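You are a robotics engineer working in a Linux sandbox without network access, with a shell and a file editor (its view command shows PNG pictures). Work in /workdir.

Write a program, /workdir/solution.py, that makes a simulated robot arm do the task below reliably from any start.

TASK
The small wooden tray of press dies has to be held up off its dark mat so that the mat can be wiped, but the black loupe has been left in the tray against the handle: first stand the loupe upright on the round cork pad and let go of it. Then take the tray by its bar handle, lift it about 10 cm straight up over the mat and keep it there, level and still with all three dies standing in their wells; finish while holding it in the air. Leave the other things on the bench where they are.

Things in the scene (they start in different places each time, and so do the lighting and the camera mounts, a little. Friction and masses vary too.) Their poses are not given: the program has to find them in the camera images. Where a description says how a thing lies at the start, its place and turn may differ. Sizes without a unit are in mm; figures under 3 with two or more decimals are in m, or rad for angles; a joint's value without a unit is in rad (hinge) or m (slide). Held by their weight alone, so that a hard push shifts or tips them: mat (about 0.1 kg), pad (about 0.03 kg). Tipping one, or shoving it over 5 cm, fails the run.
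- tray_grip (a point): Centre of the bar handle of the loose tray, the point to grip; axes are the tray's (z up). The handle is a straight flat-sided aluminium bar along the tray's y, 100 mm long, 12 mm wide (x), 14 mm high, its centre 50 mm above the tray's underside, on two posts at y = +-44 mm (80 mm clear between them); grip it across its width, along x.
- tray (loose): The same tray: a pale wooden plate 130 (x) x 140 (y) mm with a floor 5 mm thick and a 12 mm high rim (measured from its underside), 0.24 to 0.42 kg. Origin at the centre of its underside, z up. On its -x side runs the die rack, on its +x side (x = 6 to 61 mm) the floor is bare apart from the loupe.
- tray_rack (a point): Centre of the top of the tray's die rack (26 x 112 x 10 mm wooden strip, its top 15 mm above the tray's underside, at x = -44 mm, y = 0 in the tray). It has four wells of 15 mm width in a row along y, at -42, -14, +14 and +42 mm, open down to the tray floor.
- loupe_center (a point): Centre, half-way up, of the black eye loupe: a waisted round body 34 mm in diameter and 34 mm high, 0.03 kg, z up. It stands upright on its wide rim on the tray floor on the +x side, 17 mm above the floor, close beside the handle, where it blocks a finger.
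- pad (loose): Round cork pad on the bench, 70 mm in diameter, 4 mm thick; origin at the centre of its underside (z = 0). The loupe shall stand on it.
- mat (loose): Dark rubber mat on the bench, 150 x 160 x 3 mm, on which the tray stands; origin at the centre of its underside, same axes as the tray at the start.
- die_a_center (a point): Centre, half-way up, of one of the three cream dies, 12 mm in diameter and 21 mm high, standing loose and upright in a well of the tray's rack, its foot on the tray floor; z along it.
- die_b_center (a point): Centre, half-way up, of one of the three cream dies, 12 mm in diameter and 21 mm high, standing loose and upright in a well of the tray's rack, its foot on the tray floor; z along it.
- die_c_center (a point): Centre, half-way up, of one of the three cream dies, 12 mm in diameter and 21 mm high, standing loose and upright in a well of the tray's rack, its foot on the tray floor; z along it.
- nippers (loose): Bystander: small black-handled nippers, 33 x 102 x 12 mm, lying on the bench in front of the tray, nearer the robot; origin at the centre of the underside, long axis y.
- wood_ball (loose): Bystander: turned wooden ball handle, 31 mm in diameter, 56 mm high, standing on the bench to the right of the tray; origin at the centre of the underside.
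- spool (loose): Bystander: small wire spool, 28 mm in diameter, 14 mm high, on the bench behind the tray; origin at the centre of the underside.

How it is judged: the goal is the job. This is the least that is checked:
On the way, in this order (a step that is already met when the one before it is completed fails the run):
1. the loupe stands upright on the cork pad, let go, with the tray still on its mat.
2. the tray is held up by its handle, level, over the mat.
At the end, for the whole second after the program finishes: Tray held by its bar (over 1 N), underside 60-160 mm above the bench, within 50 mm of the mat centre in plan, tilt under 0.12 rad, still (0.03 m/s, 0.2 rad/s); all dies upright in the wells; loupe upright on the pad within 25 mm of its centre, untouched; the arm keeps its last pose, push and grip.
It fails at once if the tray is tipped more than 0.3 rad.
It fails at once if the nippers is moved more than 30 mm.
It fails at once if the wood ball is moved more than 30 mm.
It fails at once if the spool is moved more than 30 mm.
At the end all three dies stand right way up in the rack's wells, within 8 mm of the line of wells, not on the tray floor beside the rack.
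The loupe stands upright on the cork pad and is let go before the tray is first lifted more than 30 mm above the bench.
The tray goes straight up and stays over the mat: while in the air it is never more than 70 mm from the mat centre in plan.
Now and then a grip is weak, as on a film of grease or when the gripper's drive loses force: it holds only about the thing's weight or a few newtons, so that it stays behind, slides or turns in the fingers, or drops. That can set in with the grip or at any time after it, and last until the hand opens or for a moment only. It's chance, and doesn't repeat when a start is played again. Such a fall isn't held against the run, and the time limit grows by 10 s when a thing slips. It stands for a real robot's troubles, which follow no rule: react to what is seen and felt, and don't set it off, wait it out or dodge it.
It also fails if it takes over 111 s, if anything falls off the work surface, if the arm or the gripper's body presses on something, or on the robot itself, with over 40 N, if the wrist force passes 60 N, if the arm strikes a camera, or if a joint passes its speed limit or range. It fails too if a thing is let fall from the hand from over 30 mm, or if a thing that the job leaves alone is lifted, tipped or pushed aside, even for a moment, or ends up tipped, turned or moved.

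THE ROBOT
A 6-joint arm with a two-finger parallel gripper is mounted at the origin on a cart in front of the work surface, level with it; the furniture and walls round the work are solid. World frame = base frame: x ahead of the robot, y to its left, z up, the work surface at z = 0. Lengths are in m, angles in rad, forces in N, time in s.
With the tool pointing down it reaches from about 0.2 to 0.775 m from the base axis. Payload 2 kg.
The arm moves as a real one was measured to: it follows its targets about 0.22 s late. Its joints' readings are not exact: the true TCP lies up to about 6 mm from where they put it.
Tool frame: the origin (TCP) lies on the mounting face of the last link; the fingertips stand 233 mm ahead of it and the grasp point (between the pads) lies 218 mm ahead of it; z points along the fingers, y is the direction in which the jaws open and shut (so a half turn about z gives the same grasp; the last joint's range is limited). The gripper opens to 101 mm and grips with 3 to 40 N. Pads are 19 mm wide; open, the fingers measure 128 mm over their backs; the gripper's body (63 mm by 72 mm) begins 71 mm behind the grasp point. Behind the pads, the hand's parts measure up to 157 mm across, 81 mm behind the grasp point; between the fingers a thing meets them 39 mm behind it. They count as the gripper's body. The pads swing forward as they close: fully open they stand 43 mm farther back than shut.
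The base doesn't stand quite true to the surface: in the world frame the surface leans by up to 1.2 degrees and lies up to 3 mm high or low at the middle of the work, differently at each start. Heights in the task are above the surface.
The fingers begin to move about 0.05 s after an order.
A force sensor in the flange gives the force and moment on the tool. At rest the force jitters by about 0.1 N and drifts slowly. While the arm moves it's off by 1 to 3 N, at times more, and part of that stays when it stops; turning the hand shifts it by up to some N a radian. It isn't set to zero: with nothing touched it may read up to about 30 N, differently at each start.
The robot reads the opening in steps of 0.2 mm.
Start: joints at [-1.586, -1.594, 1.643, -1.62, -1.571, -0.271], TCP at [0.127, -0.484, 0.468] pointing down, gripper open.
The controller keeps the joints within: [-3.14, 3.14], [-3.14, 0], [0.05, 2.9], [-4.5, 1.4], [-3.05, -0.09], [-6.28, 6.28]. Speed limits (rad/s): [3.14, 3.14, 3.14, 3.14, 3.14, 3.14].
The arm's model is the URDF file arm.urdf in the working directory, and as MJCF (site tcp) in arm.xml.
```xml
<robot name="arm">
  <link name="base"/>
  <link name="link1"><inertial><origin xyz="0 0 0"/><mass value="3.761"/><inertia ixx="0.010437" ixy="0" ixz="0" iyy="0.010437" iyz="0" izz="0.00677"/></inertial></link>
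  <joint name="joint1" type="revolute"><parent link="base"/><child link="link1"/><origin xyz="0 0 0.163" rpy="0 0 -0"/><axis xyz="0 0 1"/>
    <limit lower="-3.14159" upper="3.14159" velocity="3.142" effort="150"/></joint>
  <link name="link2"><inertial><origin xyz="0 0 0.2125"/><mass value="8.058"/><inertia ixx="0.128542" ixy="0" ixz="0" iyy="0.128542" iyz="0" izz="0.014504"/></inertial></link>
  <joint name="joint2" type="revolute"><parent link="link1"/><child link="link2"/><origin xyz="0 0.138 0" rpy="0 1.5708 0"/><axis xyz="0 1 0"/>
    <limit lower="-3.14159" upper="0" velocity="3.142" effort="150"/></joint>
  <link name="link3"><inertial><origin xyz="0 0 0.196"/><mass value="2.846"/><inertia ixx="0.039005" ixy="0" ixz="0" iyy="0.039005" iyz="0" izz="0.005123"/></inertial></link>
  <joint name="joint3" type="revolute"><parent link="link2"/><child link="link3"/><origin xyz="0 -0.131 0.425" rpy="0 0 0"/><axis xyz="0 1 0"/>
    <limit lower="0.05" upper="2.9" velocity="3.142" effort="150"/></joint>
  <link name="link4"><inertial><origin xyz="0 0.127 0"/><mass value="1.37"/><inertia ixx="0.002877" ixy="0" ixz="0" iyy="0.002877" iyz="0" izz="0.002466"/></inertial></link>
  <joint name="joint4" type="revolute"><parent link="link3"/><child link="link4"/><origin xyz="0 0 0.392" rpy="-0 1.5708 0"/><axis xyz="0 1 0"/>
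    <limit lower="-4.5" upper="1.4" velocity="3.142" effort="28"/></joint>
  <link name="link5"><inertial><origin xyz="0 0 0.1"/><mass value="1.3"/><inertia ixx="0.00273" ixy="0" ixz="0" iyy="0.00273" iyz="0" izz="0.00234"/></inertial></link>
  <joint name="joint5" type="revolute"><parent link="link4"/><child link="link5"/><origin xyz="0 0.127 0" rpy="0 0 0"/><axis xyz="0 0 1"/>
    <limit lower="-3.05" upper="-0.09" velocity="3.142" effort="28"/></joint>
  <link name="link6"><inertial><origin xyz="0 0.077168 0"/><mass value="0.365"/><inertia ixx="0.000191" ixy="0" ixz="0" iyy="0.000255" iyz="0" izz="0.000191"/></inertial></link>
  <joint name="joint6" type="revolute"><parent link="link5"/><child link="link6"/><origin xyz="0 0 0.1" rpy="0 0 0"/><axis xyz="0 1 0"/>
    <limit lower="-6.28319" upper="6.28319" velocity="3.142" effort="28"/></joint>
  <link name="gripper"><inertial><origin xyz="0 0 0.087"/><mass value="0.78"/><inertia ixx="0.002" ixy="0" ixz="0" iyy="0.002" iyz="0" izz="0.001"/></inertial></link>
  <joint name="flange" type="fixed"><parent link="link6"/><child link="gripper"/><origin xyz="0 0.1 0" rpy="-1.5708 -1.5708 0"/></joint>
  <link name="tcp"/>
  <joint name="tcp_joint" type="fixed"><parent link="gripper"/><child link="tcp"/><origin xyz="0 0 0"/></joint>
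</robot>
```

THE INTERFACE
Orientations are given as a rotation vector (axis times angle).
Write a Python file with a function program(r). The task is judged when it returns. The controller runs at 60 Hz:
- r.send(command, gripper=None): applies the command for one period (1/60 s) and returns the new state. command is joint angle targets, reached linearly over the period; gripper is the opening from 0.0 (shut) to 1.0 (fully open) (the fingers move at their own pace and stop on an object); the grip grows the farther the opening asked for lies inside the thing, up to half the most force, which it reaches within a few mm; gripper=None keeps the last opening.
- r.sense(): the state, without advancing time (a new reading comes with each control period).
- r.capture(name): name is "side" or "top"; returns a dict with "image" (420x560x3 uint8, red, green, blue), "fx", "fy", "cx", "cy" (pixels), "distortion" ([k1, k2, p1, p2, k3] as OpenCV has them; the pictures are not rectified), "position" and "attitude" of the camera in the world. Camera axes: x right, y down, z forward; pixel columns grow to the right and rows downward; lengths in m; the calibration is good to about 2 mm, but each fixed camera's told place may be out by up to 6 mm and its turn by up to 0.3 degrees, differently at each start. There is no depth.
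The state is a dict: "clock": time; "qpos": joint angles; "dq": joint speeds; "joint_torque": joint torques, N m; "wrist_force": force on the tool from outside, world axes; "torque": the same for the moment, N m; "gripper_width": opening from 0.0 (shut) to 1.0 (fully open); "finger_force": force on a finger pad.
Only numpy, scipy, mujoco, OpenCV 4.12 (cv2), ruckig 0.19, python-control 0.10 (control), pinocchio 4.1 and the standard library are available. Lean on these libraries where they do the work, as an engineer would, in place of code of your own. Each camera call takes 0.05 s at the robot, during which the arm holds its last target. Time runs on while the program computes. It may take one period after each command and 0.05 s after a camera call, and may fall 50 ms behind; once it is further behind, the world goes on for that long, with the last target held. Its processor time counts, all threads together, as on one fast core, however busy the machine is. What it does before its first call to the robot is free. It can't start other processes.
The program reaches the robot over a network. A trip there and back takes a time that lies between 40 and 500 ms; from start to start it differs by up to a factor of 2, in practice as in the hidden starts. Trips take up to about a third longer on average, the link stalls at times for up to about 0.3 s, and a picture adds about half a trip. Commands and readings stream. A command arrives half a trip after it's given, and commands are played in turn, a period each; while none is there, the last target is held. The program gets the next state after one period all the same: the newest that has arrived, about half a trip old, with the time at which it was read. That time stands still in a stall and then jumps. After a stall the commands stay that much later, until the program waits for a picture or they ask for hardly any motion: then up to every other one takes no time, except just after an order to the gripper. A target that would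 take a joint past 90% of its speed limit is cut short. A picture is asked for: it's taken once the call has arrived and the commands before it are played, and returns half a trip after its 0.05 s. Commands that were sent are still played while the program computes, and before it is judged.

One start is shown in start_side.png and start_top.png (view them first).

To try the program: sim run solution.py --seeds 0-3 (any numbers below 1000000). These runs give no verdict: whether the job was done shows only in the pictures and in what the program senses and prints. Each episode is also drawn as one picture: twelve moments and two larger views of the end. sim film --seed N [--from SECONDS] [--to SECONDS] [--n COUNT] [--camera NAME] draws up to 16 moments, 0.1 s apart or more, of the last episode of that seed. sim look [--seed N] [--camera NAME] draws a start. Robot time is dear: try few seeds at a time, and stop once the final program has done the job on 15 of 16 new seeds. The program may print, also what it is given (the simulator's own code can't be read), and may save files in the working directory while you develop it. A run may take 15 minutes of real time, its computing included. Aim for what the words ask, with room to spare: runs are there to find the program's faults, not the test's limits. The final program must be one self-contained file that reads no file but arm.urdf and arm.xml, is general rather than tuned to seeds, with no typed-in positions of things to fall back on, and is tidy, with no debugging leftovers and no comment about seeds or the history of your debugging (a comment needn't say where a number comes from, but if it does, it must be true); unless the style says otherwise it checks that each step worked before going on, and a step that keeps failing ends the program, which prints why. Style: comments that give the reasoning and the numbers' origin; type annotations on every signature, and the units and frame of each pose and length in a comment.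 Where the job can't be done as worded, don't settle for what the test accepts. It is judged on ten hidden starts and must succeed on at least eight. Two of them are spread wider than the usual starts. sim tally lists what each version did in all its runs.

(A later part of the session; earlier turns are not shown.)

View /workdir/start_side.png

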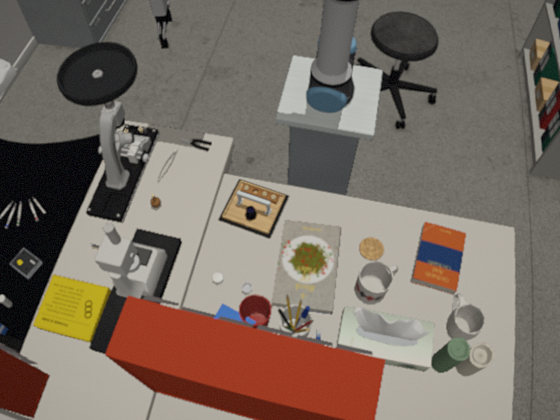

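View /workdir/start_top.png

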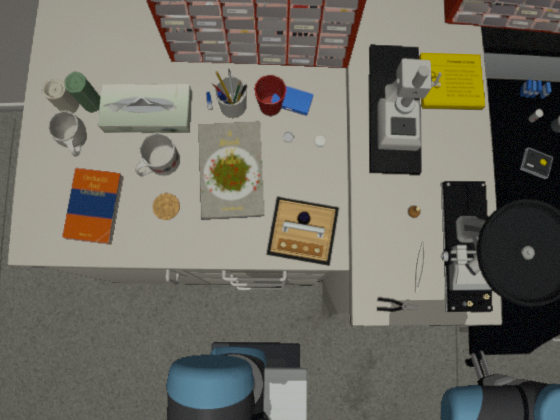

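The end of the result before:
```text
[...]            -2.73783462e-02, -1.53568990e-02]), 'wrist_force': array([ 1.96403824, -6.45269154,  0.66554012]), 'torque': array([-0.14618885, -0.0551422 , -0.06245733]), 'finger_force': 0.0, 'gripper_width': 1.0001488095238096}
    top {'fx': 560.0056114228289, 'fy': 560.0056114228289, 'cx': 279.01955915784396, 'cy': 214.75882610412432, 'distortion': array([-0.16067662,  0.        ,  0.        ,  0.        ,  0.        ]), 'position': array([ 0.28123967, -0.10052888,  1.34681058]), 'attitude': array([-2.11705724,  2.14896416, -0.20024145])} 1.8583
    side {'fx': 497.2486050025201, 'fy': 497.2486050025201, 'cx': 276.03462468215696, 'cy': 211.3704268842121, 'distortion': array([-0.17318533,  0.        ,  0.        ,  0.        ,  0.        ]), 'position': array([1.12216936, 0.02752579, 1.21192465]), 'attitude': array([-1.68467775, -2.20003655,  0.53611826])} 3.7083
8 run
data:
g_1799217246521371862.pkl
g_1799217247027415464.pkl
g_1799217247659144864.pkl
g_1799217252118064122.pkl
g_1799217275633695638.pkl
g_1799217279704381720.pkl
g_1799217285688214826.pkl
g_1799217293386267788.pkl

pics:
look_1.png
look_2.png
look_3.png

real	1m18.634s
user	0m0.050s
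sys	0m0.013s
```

```bash
cd /workdir; cat > tools.py <<'E'
import pickle,glob,numpy as np,cv2
from scipy.spatial.transform import Rotation as Rot
def load(): return [pickle.load(open(f,'rb')) for f in sorted(glob.glob('/workdir/data/g_*.pkl'))]
def proj(c,P):
    R=Rot.from_rotvec(c['attitude']).as_matrix(); q=(P-c['position'])@R
    xy=q[...,:2]/q[...,2:]; xy=xy*(1+c['distortion'][0]*(xy**2).sum(-1,keepdims=True))
    return xy*[c['fx'],c['fy']]+[c['cx'],c['cy']]
def ortho(c,img,z=0,x=(0.15,0.95),y=(-0.7,0.6),res=0.001):
    X,Y=np.meshgrid(np.arange(x[1],x[0],-res),np.arange(y[1],y[0],-res),indexing='ij')
    uv=proj(c,np.stack([X,Y,np.full_like(X,z)],-1)).astype(np.float32)
    return cv2.remap(img,uv[...,0],uv[...,1],cv2.INTER_CUBIC)
E
python -c "
from tools import *
D=load()
o=[]
for n in ('top','side'):
    c=D[0][n][0]; im=ortho(c,c['image']).copy()
    for x in np.arange(.2,.95,.1): cv2.line(im,(0,int((.95-x)*1000)),(1300,int((.95-x)*1000)),(0,255,255),1); cv2.putText(im,'%.1f'%x,(0,int((.95-x)*1000)),0,.5,(0,255,255))
    for y in np.arange(-.6,.6,.1): cv2.line(im,(int((.6-y)*1000),0),(int((.6-y)*1000),800),(0,255,255),1); cv2.putText(im,'%.1f'%y,(int((.6-y)*1000),15),0,.5,(0,255,255))
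    o.append(im)
cv2.imwrite('/tmp/a.png',np.vstack(o)[...,::-1])
o=[ortho(d['top'][0],d['top'][0]['image'],res=.002) for d in D]
cv2.imwrite('/tmp/b.png',np.vstack([np.hstack(o[i:i+2]) for i in range(0,8,2)])[...,::-1])
"
```

View /tmp/a.png

View /tmp/b.png

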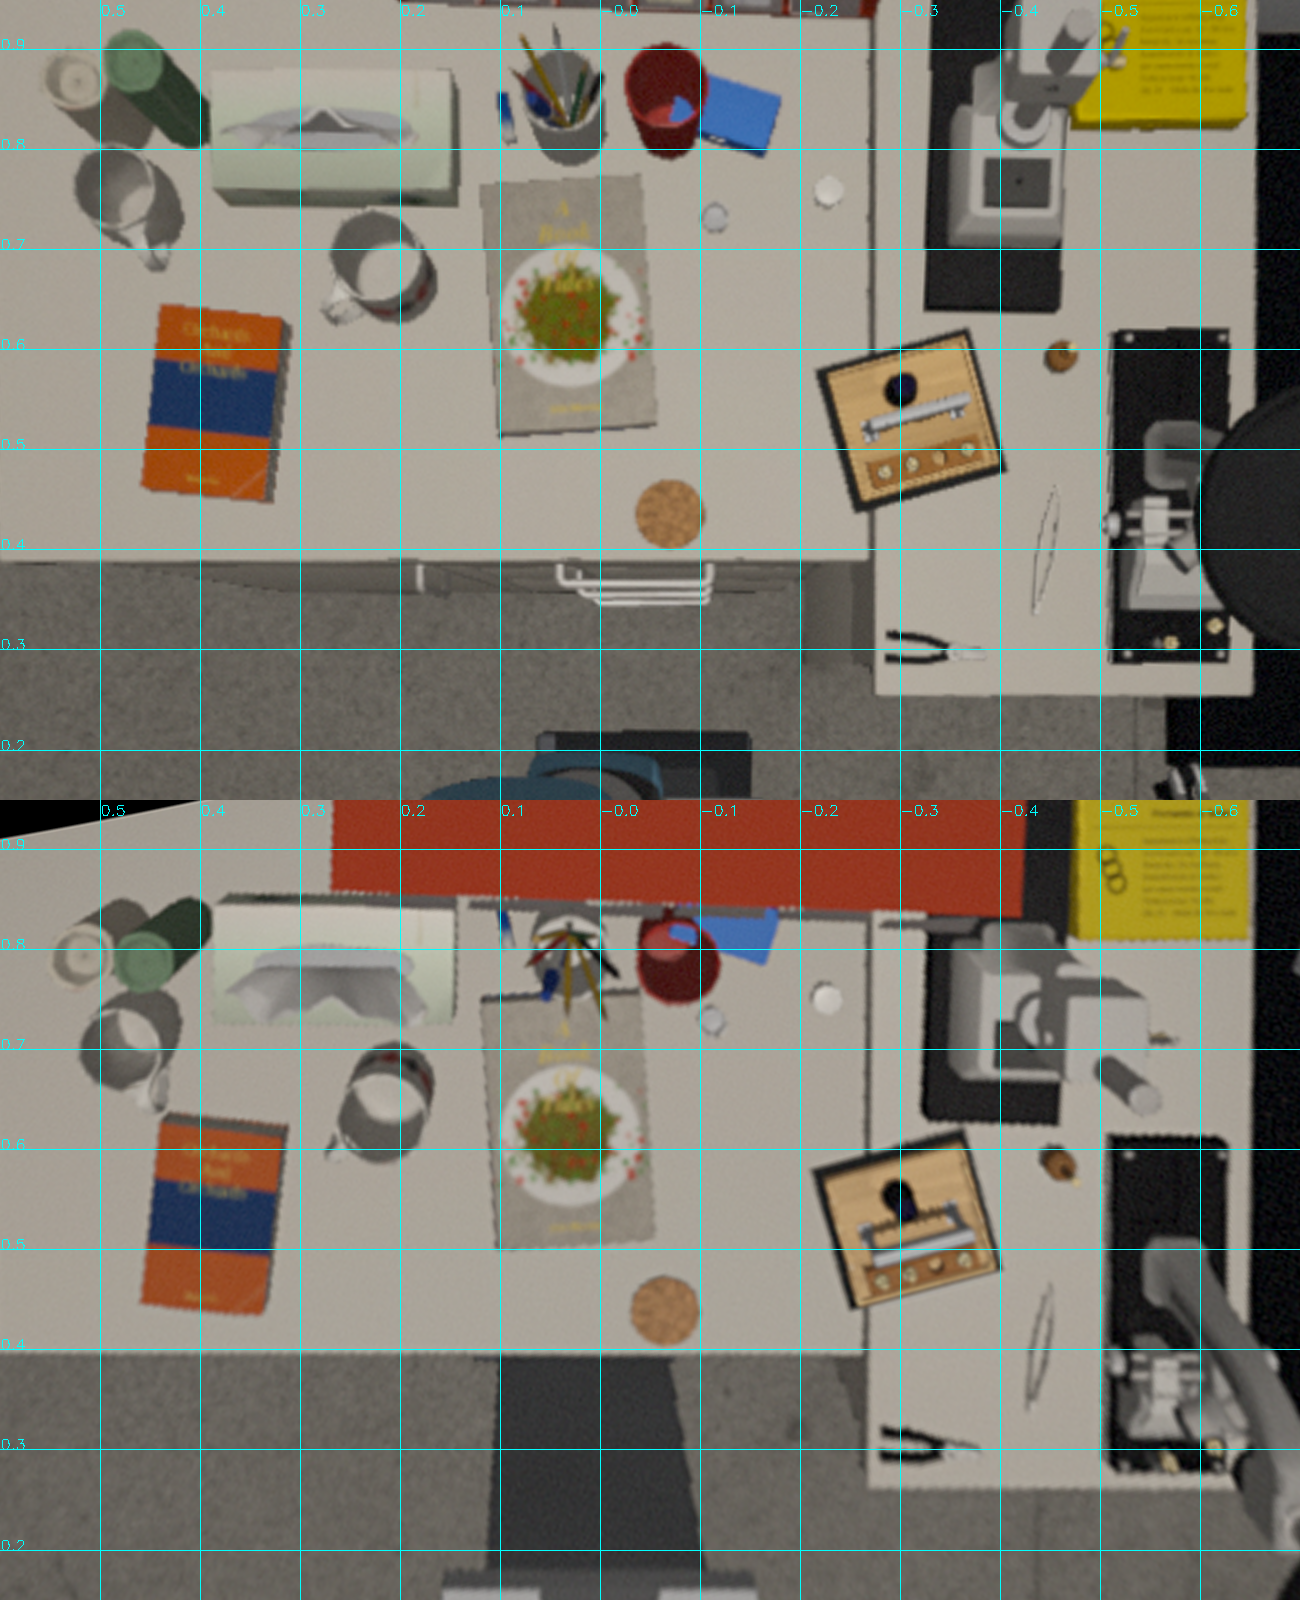

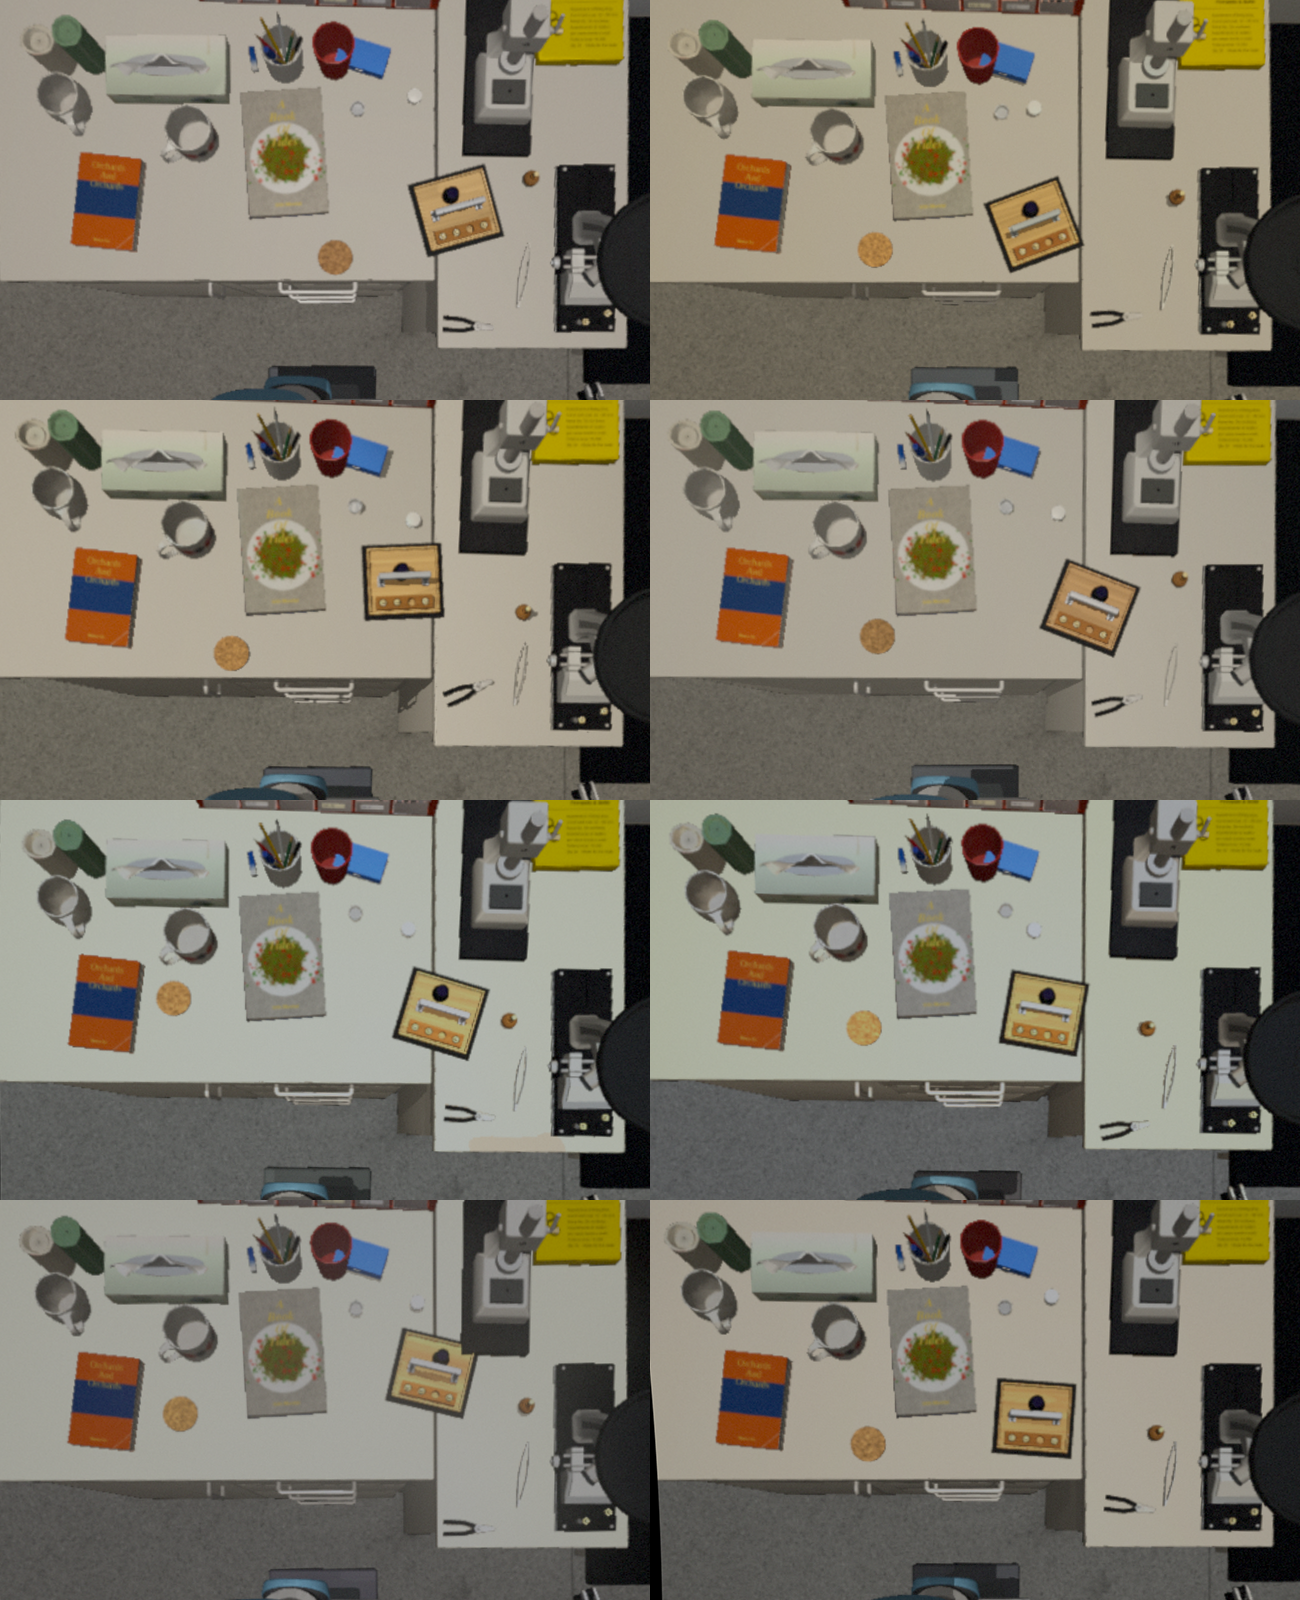

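```bash
cd /workdir; cat > probe.py <<'E'
import pickle,time,numpy as np,mujoco
from scipy.spatial.transform import Rotation as Rot
M=mujoco.MjModel.from_xml_path('arm.xml'); D=mujoco.MjData(M)
def fk(q):
    D.qpos[:]=q; mujoco.mj_kinematics(M,D); R=D.site_xmat[0].reshape(3,3).copy(); return D.site_xpos[0]+R[:,2]*0.233,R
def ik(p,R,q):
    q=q.copy(); J=np.zeros((6,6))
    for _ in range(10):
        p0,R0=fk(q); e=np.r_[p-p0,Rot.from_matrix(R@R0.T).as_rotvec()]
        if abs(e).max()<1e-6: break
        mujoco.mj_comPos(M,D); mujoco.mj_jac(M,D,J[:3],J[3:],p0,M.site_bodyid[0]); q+=np.linalg.solve(J,e)
    return q
def down(yaw): return Rot.from_euler('z',yaw).as_matrix()@np.diag([1.,-1,-1])
def program(r):
    s=r.sense(); q=s['qpos'].copy(); log=[]; pics=[]
    print(fk(q))
    def send(g=None):
        s=r.send(q,g); log.append((q.copy(),g,s))
    def move(p,R,T):
        nonlocal q
        p0,R0=fk(q); w=Rot.from_matrix(R@R0.T).as_rotvec(); n=int(T*60)
        for i in range(1,n+1):
            t=i/n; u=t**3*(10-15*t+6*t*t); q=ik(p0+(p-p0)*u,Rot.from_rotvec(w*u).as_matrix()@R0,q); send()
        for i in range(40): send()
    def grip(g):
        for i in range(90): send(g)
    def pic(tag):
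        pics.append((tag,r.sense(),r.capture('top'),r.capture('side')))
    pic('start')
    R0=fk(q)[1]; yaw0=np.arctan2(R0[1,0],R0[0,0]); print(yaw0)
    y=0 if abs(yaw0)<np.pi/2 else np.pi
    move(np.array([.42,-.22,.24]),down(y),2.5)
    move(np.array([.53,-.24,.10]),down(y),1.5); pic('open')
    grip(0.5); pic('half'); grip(0); pic('shut')
    move(np.array([.53,-.24,.10]),down(y+np.pi/2),2); pic('shut90'); grip(0.4); pic('half90')
    move(np.array([.45,0,.10]),down(y),2); pic('pad')
    move(np.array([.45,0,.10]),Rot.from_euler('y',-1.0).as_matrix()@down(y),2); pic('tilt')
    move(np.array([.45,0,.10]),Rot.from_euler('y',-1.0).as_matrix()@down(y+np.pi/2),2); pic('tilt90')
    # slow descent in free air, to see the force sensor's behaviour
    move(np.array([.45,0,.12]),down(y),2.5)
    move(np.array([.45,0,.09]),down(y),3)
    pickle.dump((log,pics),open('/workdir/data/probe.pkl','wb'))
E
time sim run probe.py --seeds 1; ls pics
python -c "
from tools import *
from probe import fk
log,pics=pickle.load(open('data/probe.pkl','rb'))
for k,n in ((2,'top'),(3,'side')):
  o=[]
  for p in pics[1:]:
    c=p[k]; u,v=proj(c,fk(p[1]['qpos'])[0]); 
    im=cv2.warpAffine(c['image'],np.array([[4,0,200-4*u],[0,4,260-4*v]]),(400,400),flags=cv2.INTER_CUBIC); cv2.circle(im,(200,260),2,(255,0,0),-1); o.append(im)
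  cv2.imwrite(f'/tmp/{n}.png',np.vstack([np.hstack(o[:4]),np.hstack(o[4:])])[...,::-1])
"
```

View /tmp/side.png

View /tmp/top.png

```text
seed 1: stopped at 24.59 s: the arm or the gripper's body pressed on something with over 40 N (24.59 s)
  peaks (forces smoothed over 0.04 s; joint_speed as a share of its limit): {'wrist_N': 11.15, 'joint_speed': 0.55}
  printed:
    (array([ 0.12651206, -0.48372215,  0.23548873]), array([[ 2.53011719e-01, -9.67463214e-01, -7.16949366e-06],
           [-9.67463214e-01, -2.53011719e-01,  2.80036008e-06],
           [-4.52321127e-06,  6.22769747e-06, -1.00000000e+00]]))
    -1.3150043267939278
seed 1 drawn, picture: /workdir/pics/film_9_1.png
1 run
film_9_1.png
look_1.png
look_2.png
look_3.png

real	1m14.957s
user	0m0.059s
sys	0m0.033s
Traceback (most recent call last):
  File "<string>", line 4, in <module>
    log,pics=pickle.load(open('data/probe.pkl','rb'))
                         ~~~~^^^^^^^^^^^^^^^^^^^^^^^
FileNotFoundError: [Errno 2] No such file or directory: 'data/probe.pkl'
```

```text
The path /tmp/side.png does not exist. Please provide a valid path.
```

```text
The path /tmp/top.png does not exist. Please provide a valid path.
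```

View /workdir/pics/film_9_1.png

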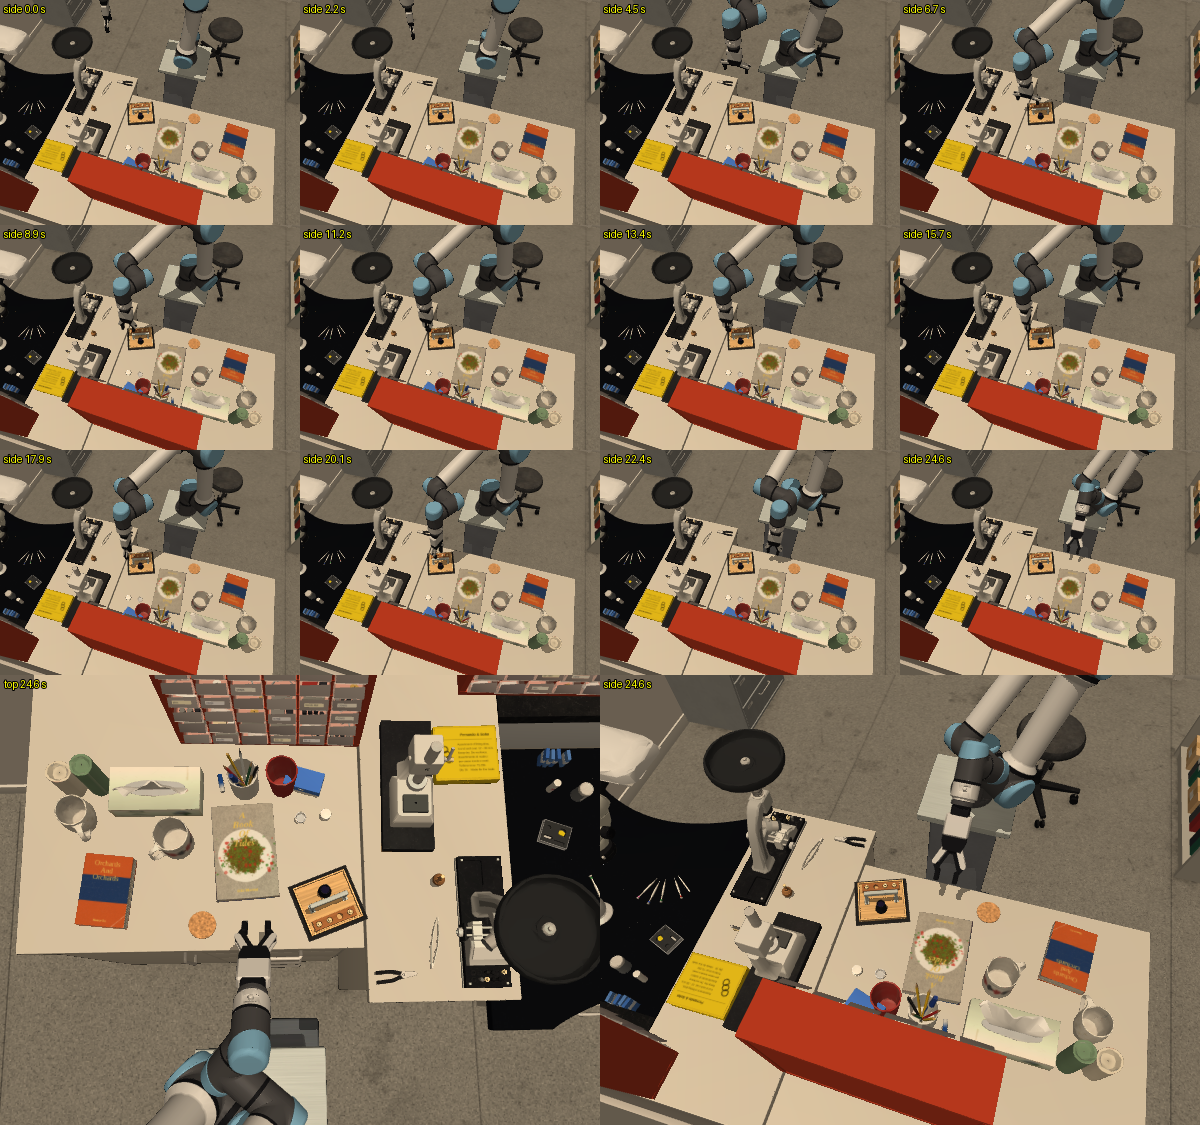

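```bash
cd /workdir; python - <<'E'
s=open('probe.py').read()
a=s.index("    move(np.array([.45,0,.10]),down(y),2); pic('pad')"); b=s.index("    # slow descent")
s=s[:a]+"""    move(np.array([.50,0,.06]),down(y),2); pic('pad')
    move(np.array([.50,0,.06]),Rot.from_euler('x',-.4).as_matrix()@down(y),2); pic('tilt')
    grip(0);pic('tiltshut')
"""+s[b:]
s=s.replace("r.capture('side')))","r.capture('side'))); pickle.dump((log,pics),open('/workdir/data/probe.pkl','wb'))").replace("[.45,0,.12]","[.5,0,.12]").replace("[.45,0,.09]","[.5,0,.09]")
open('probe.py','w').write(s)
E
time sim run probe.py --seeds 1
python -c "
from tools import *
from probe import fk
log,pics=pickle.load(open('data/probe.pkl','rb'))
for k,n in ((2,'top'),(3,'side')):
  o=[]
  for p in pics[1:]:
    c=p[k]; u,v=proj(c,fk(p[1]['qpos'])[0]); 
    im=cv2.warpAffine(c['image'],np.array([[4,0,200-4*u],[0,4,260-4*v]]),(400,400),flags=cv2.INTER_CUBIC); cv2.circle(im,(200,260),2,(255,0,0),-1); o.append(im)
  cv2.imwrite(f'/tmp/{n}.png',np.vstack([np.hstack(o[:4]),np.hstack(o[4:])])[...,::-1])
"
```

View /tmp/side.png

View /tmp/top.png

```text
seed 1: ran (37.49 s)
  peaks (forces smoothed over 0.04 s; joint_speed as a share of its limit): {'wrist_N': 0.49, 'joint_speed': 0.56}
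  printed:
    (array([ 0.12651206, -0.48372215,  0.23548873]), array([[ 2.53011719e-01, -9.67463214e-01, -7.16949366e-06],
           [-9.67463214e-01, -2.53011719e-01,  2.80036008e-06],
           [-4.52321127e-06,  6.22769747e-06, -1.00000000e+00]]))
    -1.3150043267939278
seed 1 drawn, picture: /workdir/pics/film_10_1.png
1 run

real	1m47.159s
user	0m0.049s
sys	0m0.013s
```

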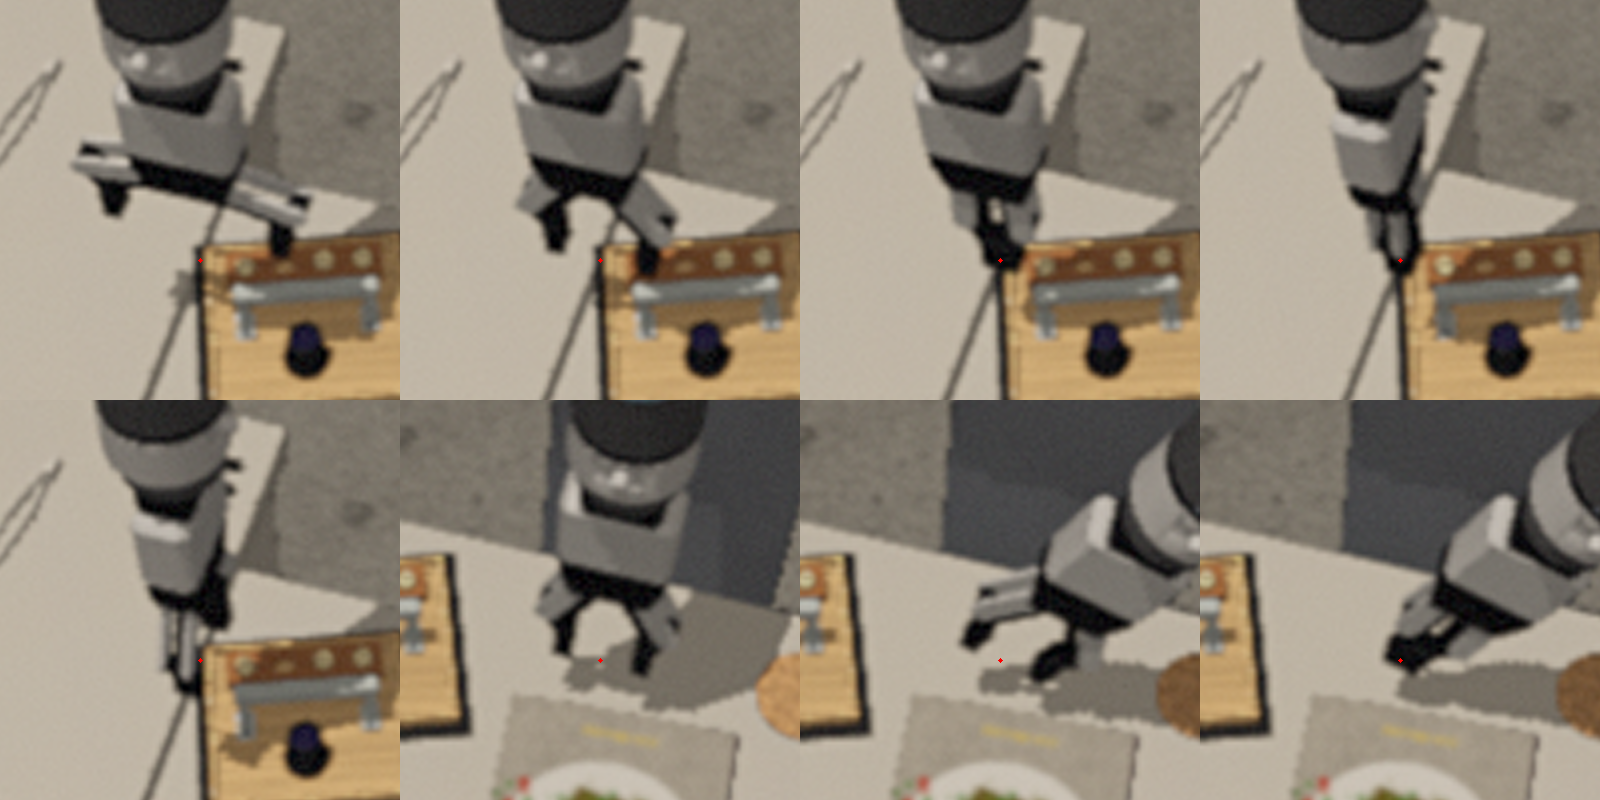

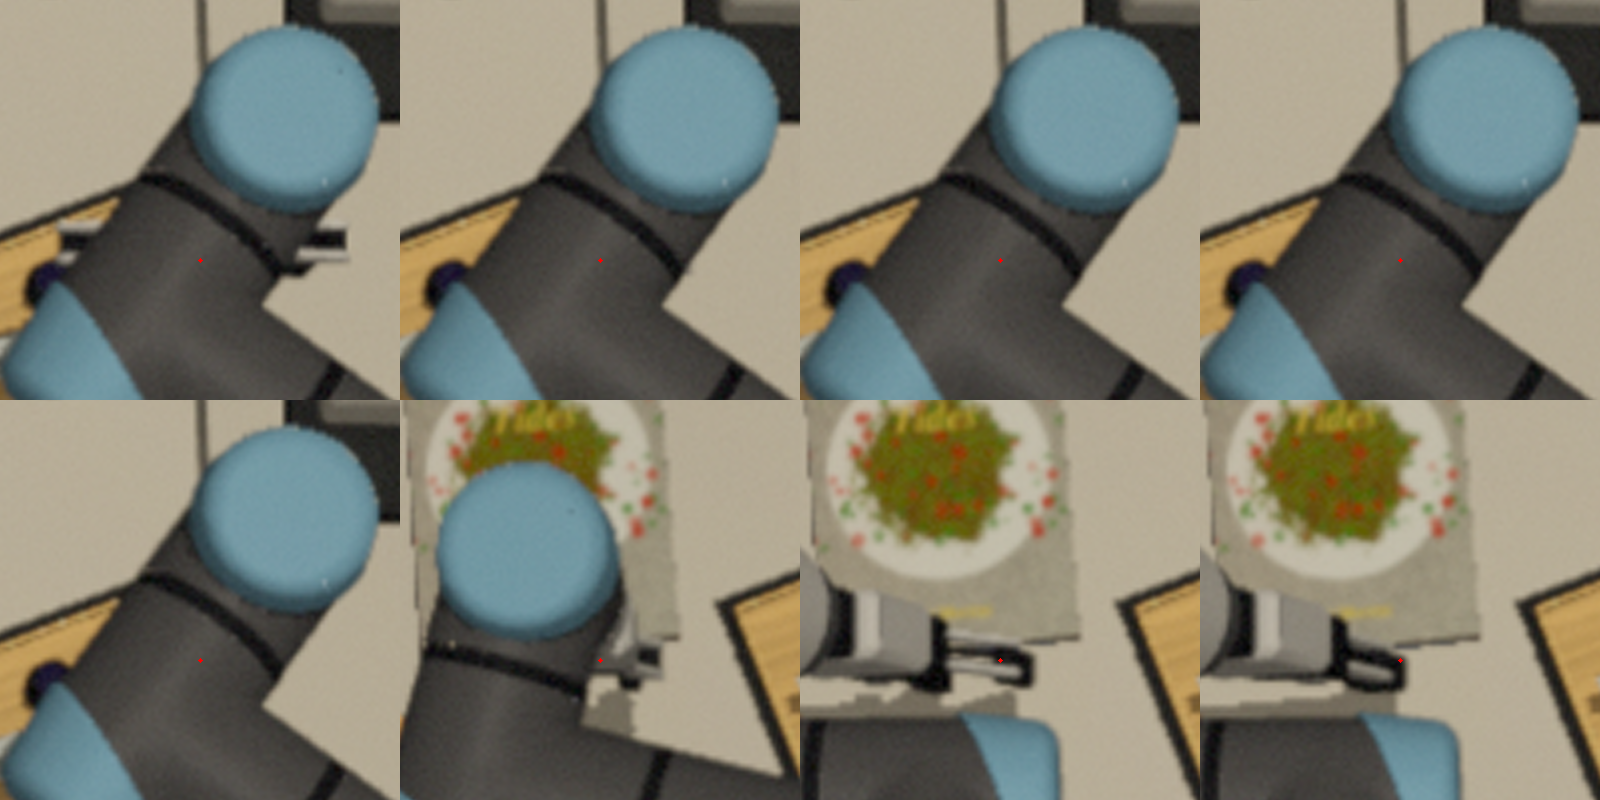

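```bash
cd /workdir; python -c "import matplotlib" ; cat >> tools.py <<'E'
def plot(t,series,fn,W=1500,H=200):
    rows=[]
    t=np.asarray(t,float)
    for name,Y in series:
        Y=np.asarray(Y,float); Y=Y.reshape(len(Y),-1); im=np.full((H,W,3),255,np.uint8); lo,hi=np.nanmin(Y),np.nanmax(Y)+1e-9
        X=(t-t[0])/(t[-1]-t[0])*(W-1)
        step=max(1,int((t[-1]-t[0])/25))
        for s in range(int(t[0])+1,int(t[-1])+1,step):
            x=int((s-t[0])/(t[-1]-t[0])*(W-1)); cv2.line(im,(x,0),(x,H),(225,225,225)); cv2.putText(im,str(s),(x,H-4),0,.4,(0,0,0))
        for k in range(Y.shape[1]):
            cv2.polylines(im,[np.c_[X,(H-15)-(Y[:,k]-lo)/(hi-lo)*(H-30)].astype(np.int32)],False,[(0,0,255),(0,160,0),(255,0,0)][k%3])
        cv2.putText(im,f'{name} [{lo:.4g},{hi:.4g}]',(5,14),0,.5,(0,0,0)); im[-1]=0; rows.append(im)
    cv2.imwrite(fn,np.vstack(rows))
E
python -c "
from tools import *
from probe import fk
log,pics=pickle.load(open('data/probe.pkl','rb'))
t=[l[2]['clock'] for l in log]; g=lambda k:np.array([l[2][k] for l in log])
P=np.array([fk(l[0])[0] for l in log]); Q=np.array([fk(q)[0] for q in g('qpos')])
plot(t,[('F',g('wrist_force')-g('wrist_force')[0]),('T',g('torque')-g('torque')[0]),('p',Q),('err',np.clip(Q-P,-.002,.002)),('w',g('gripper_width')),('ff',g('finger_force'))],'/tmp/a.png')
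for p in pics: print(p[0],p[1]['gripper_width'],fk(p[1]['qpos'])[0],p[1]['qpos'])
"
```

View /tmp/a.png

```text
start 1.0001488095238096 [ 0.12651206 -0.48372215  0.23548873] [-1.586304 -1.5939    1.6434   -1.6203   -1.5708   -0.271296]
open 1.0001488095238096 [ 0.52969662 -0.2399374   0.10033789] [-0.657852 -1.33152   1.703676 -1.942848 -1.570788 -0.657864]
half 0.4992559523809524 [ 0.52999826 -0.24000381  0.09999815] [-0.657612 -1.330608  1.703472 -1.943664 -1.5708   -0.6576  ]
shut -0.0 [ 0.5300007  -0.24000065  0.09999815] [-0.657612 -1.330608  1.703472 -1.943664 -1.570788 -0.6576  ]
shut90 -0.0 [ 0.52999912 -0.24000295  0.09999815] [-0.657612 -1.330608  1.703472 -1.943664 -1.5708   -2.226312]
half90 0.3994047619047619 [ 0.52999912 -0.24000295  0.09999815] [-0.657612 -1.330608  1.703472 -1.943664 -1.5708   -2.2284  ]
pad 0.3994047619047619 [ 5.00039595e-01 -2.86791306e-04  6.00473484e-02] [-0.271872 -1.475208  1.99002  -2.0856   -1.570788 -0.274008]
tilt 0.3994047619047619 [5.00000058e-01 1.03892430e-05 5.99922447e-02] [-0.008964 -1.401972  1.984212 -2.15682  -1.970244 -0.009744]
tiltshut -0.0 [5.00001096e-01 4.40978707e-06 5.99980974e-02] [-0.008652 -1.401816  1.984176 -2.15682  -1.970772 -0.009396]
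```

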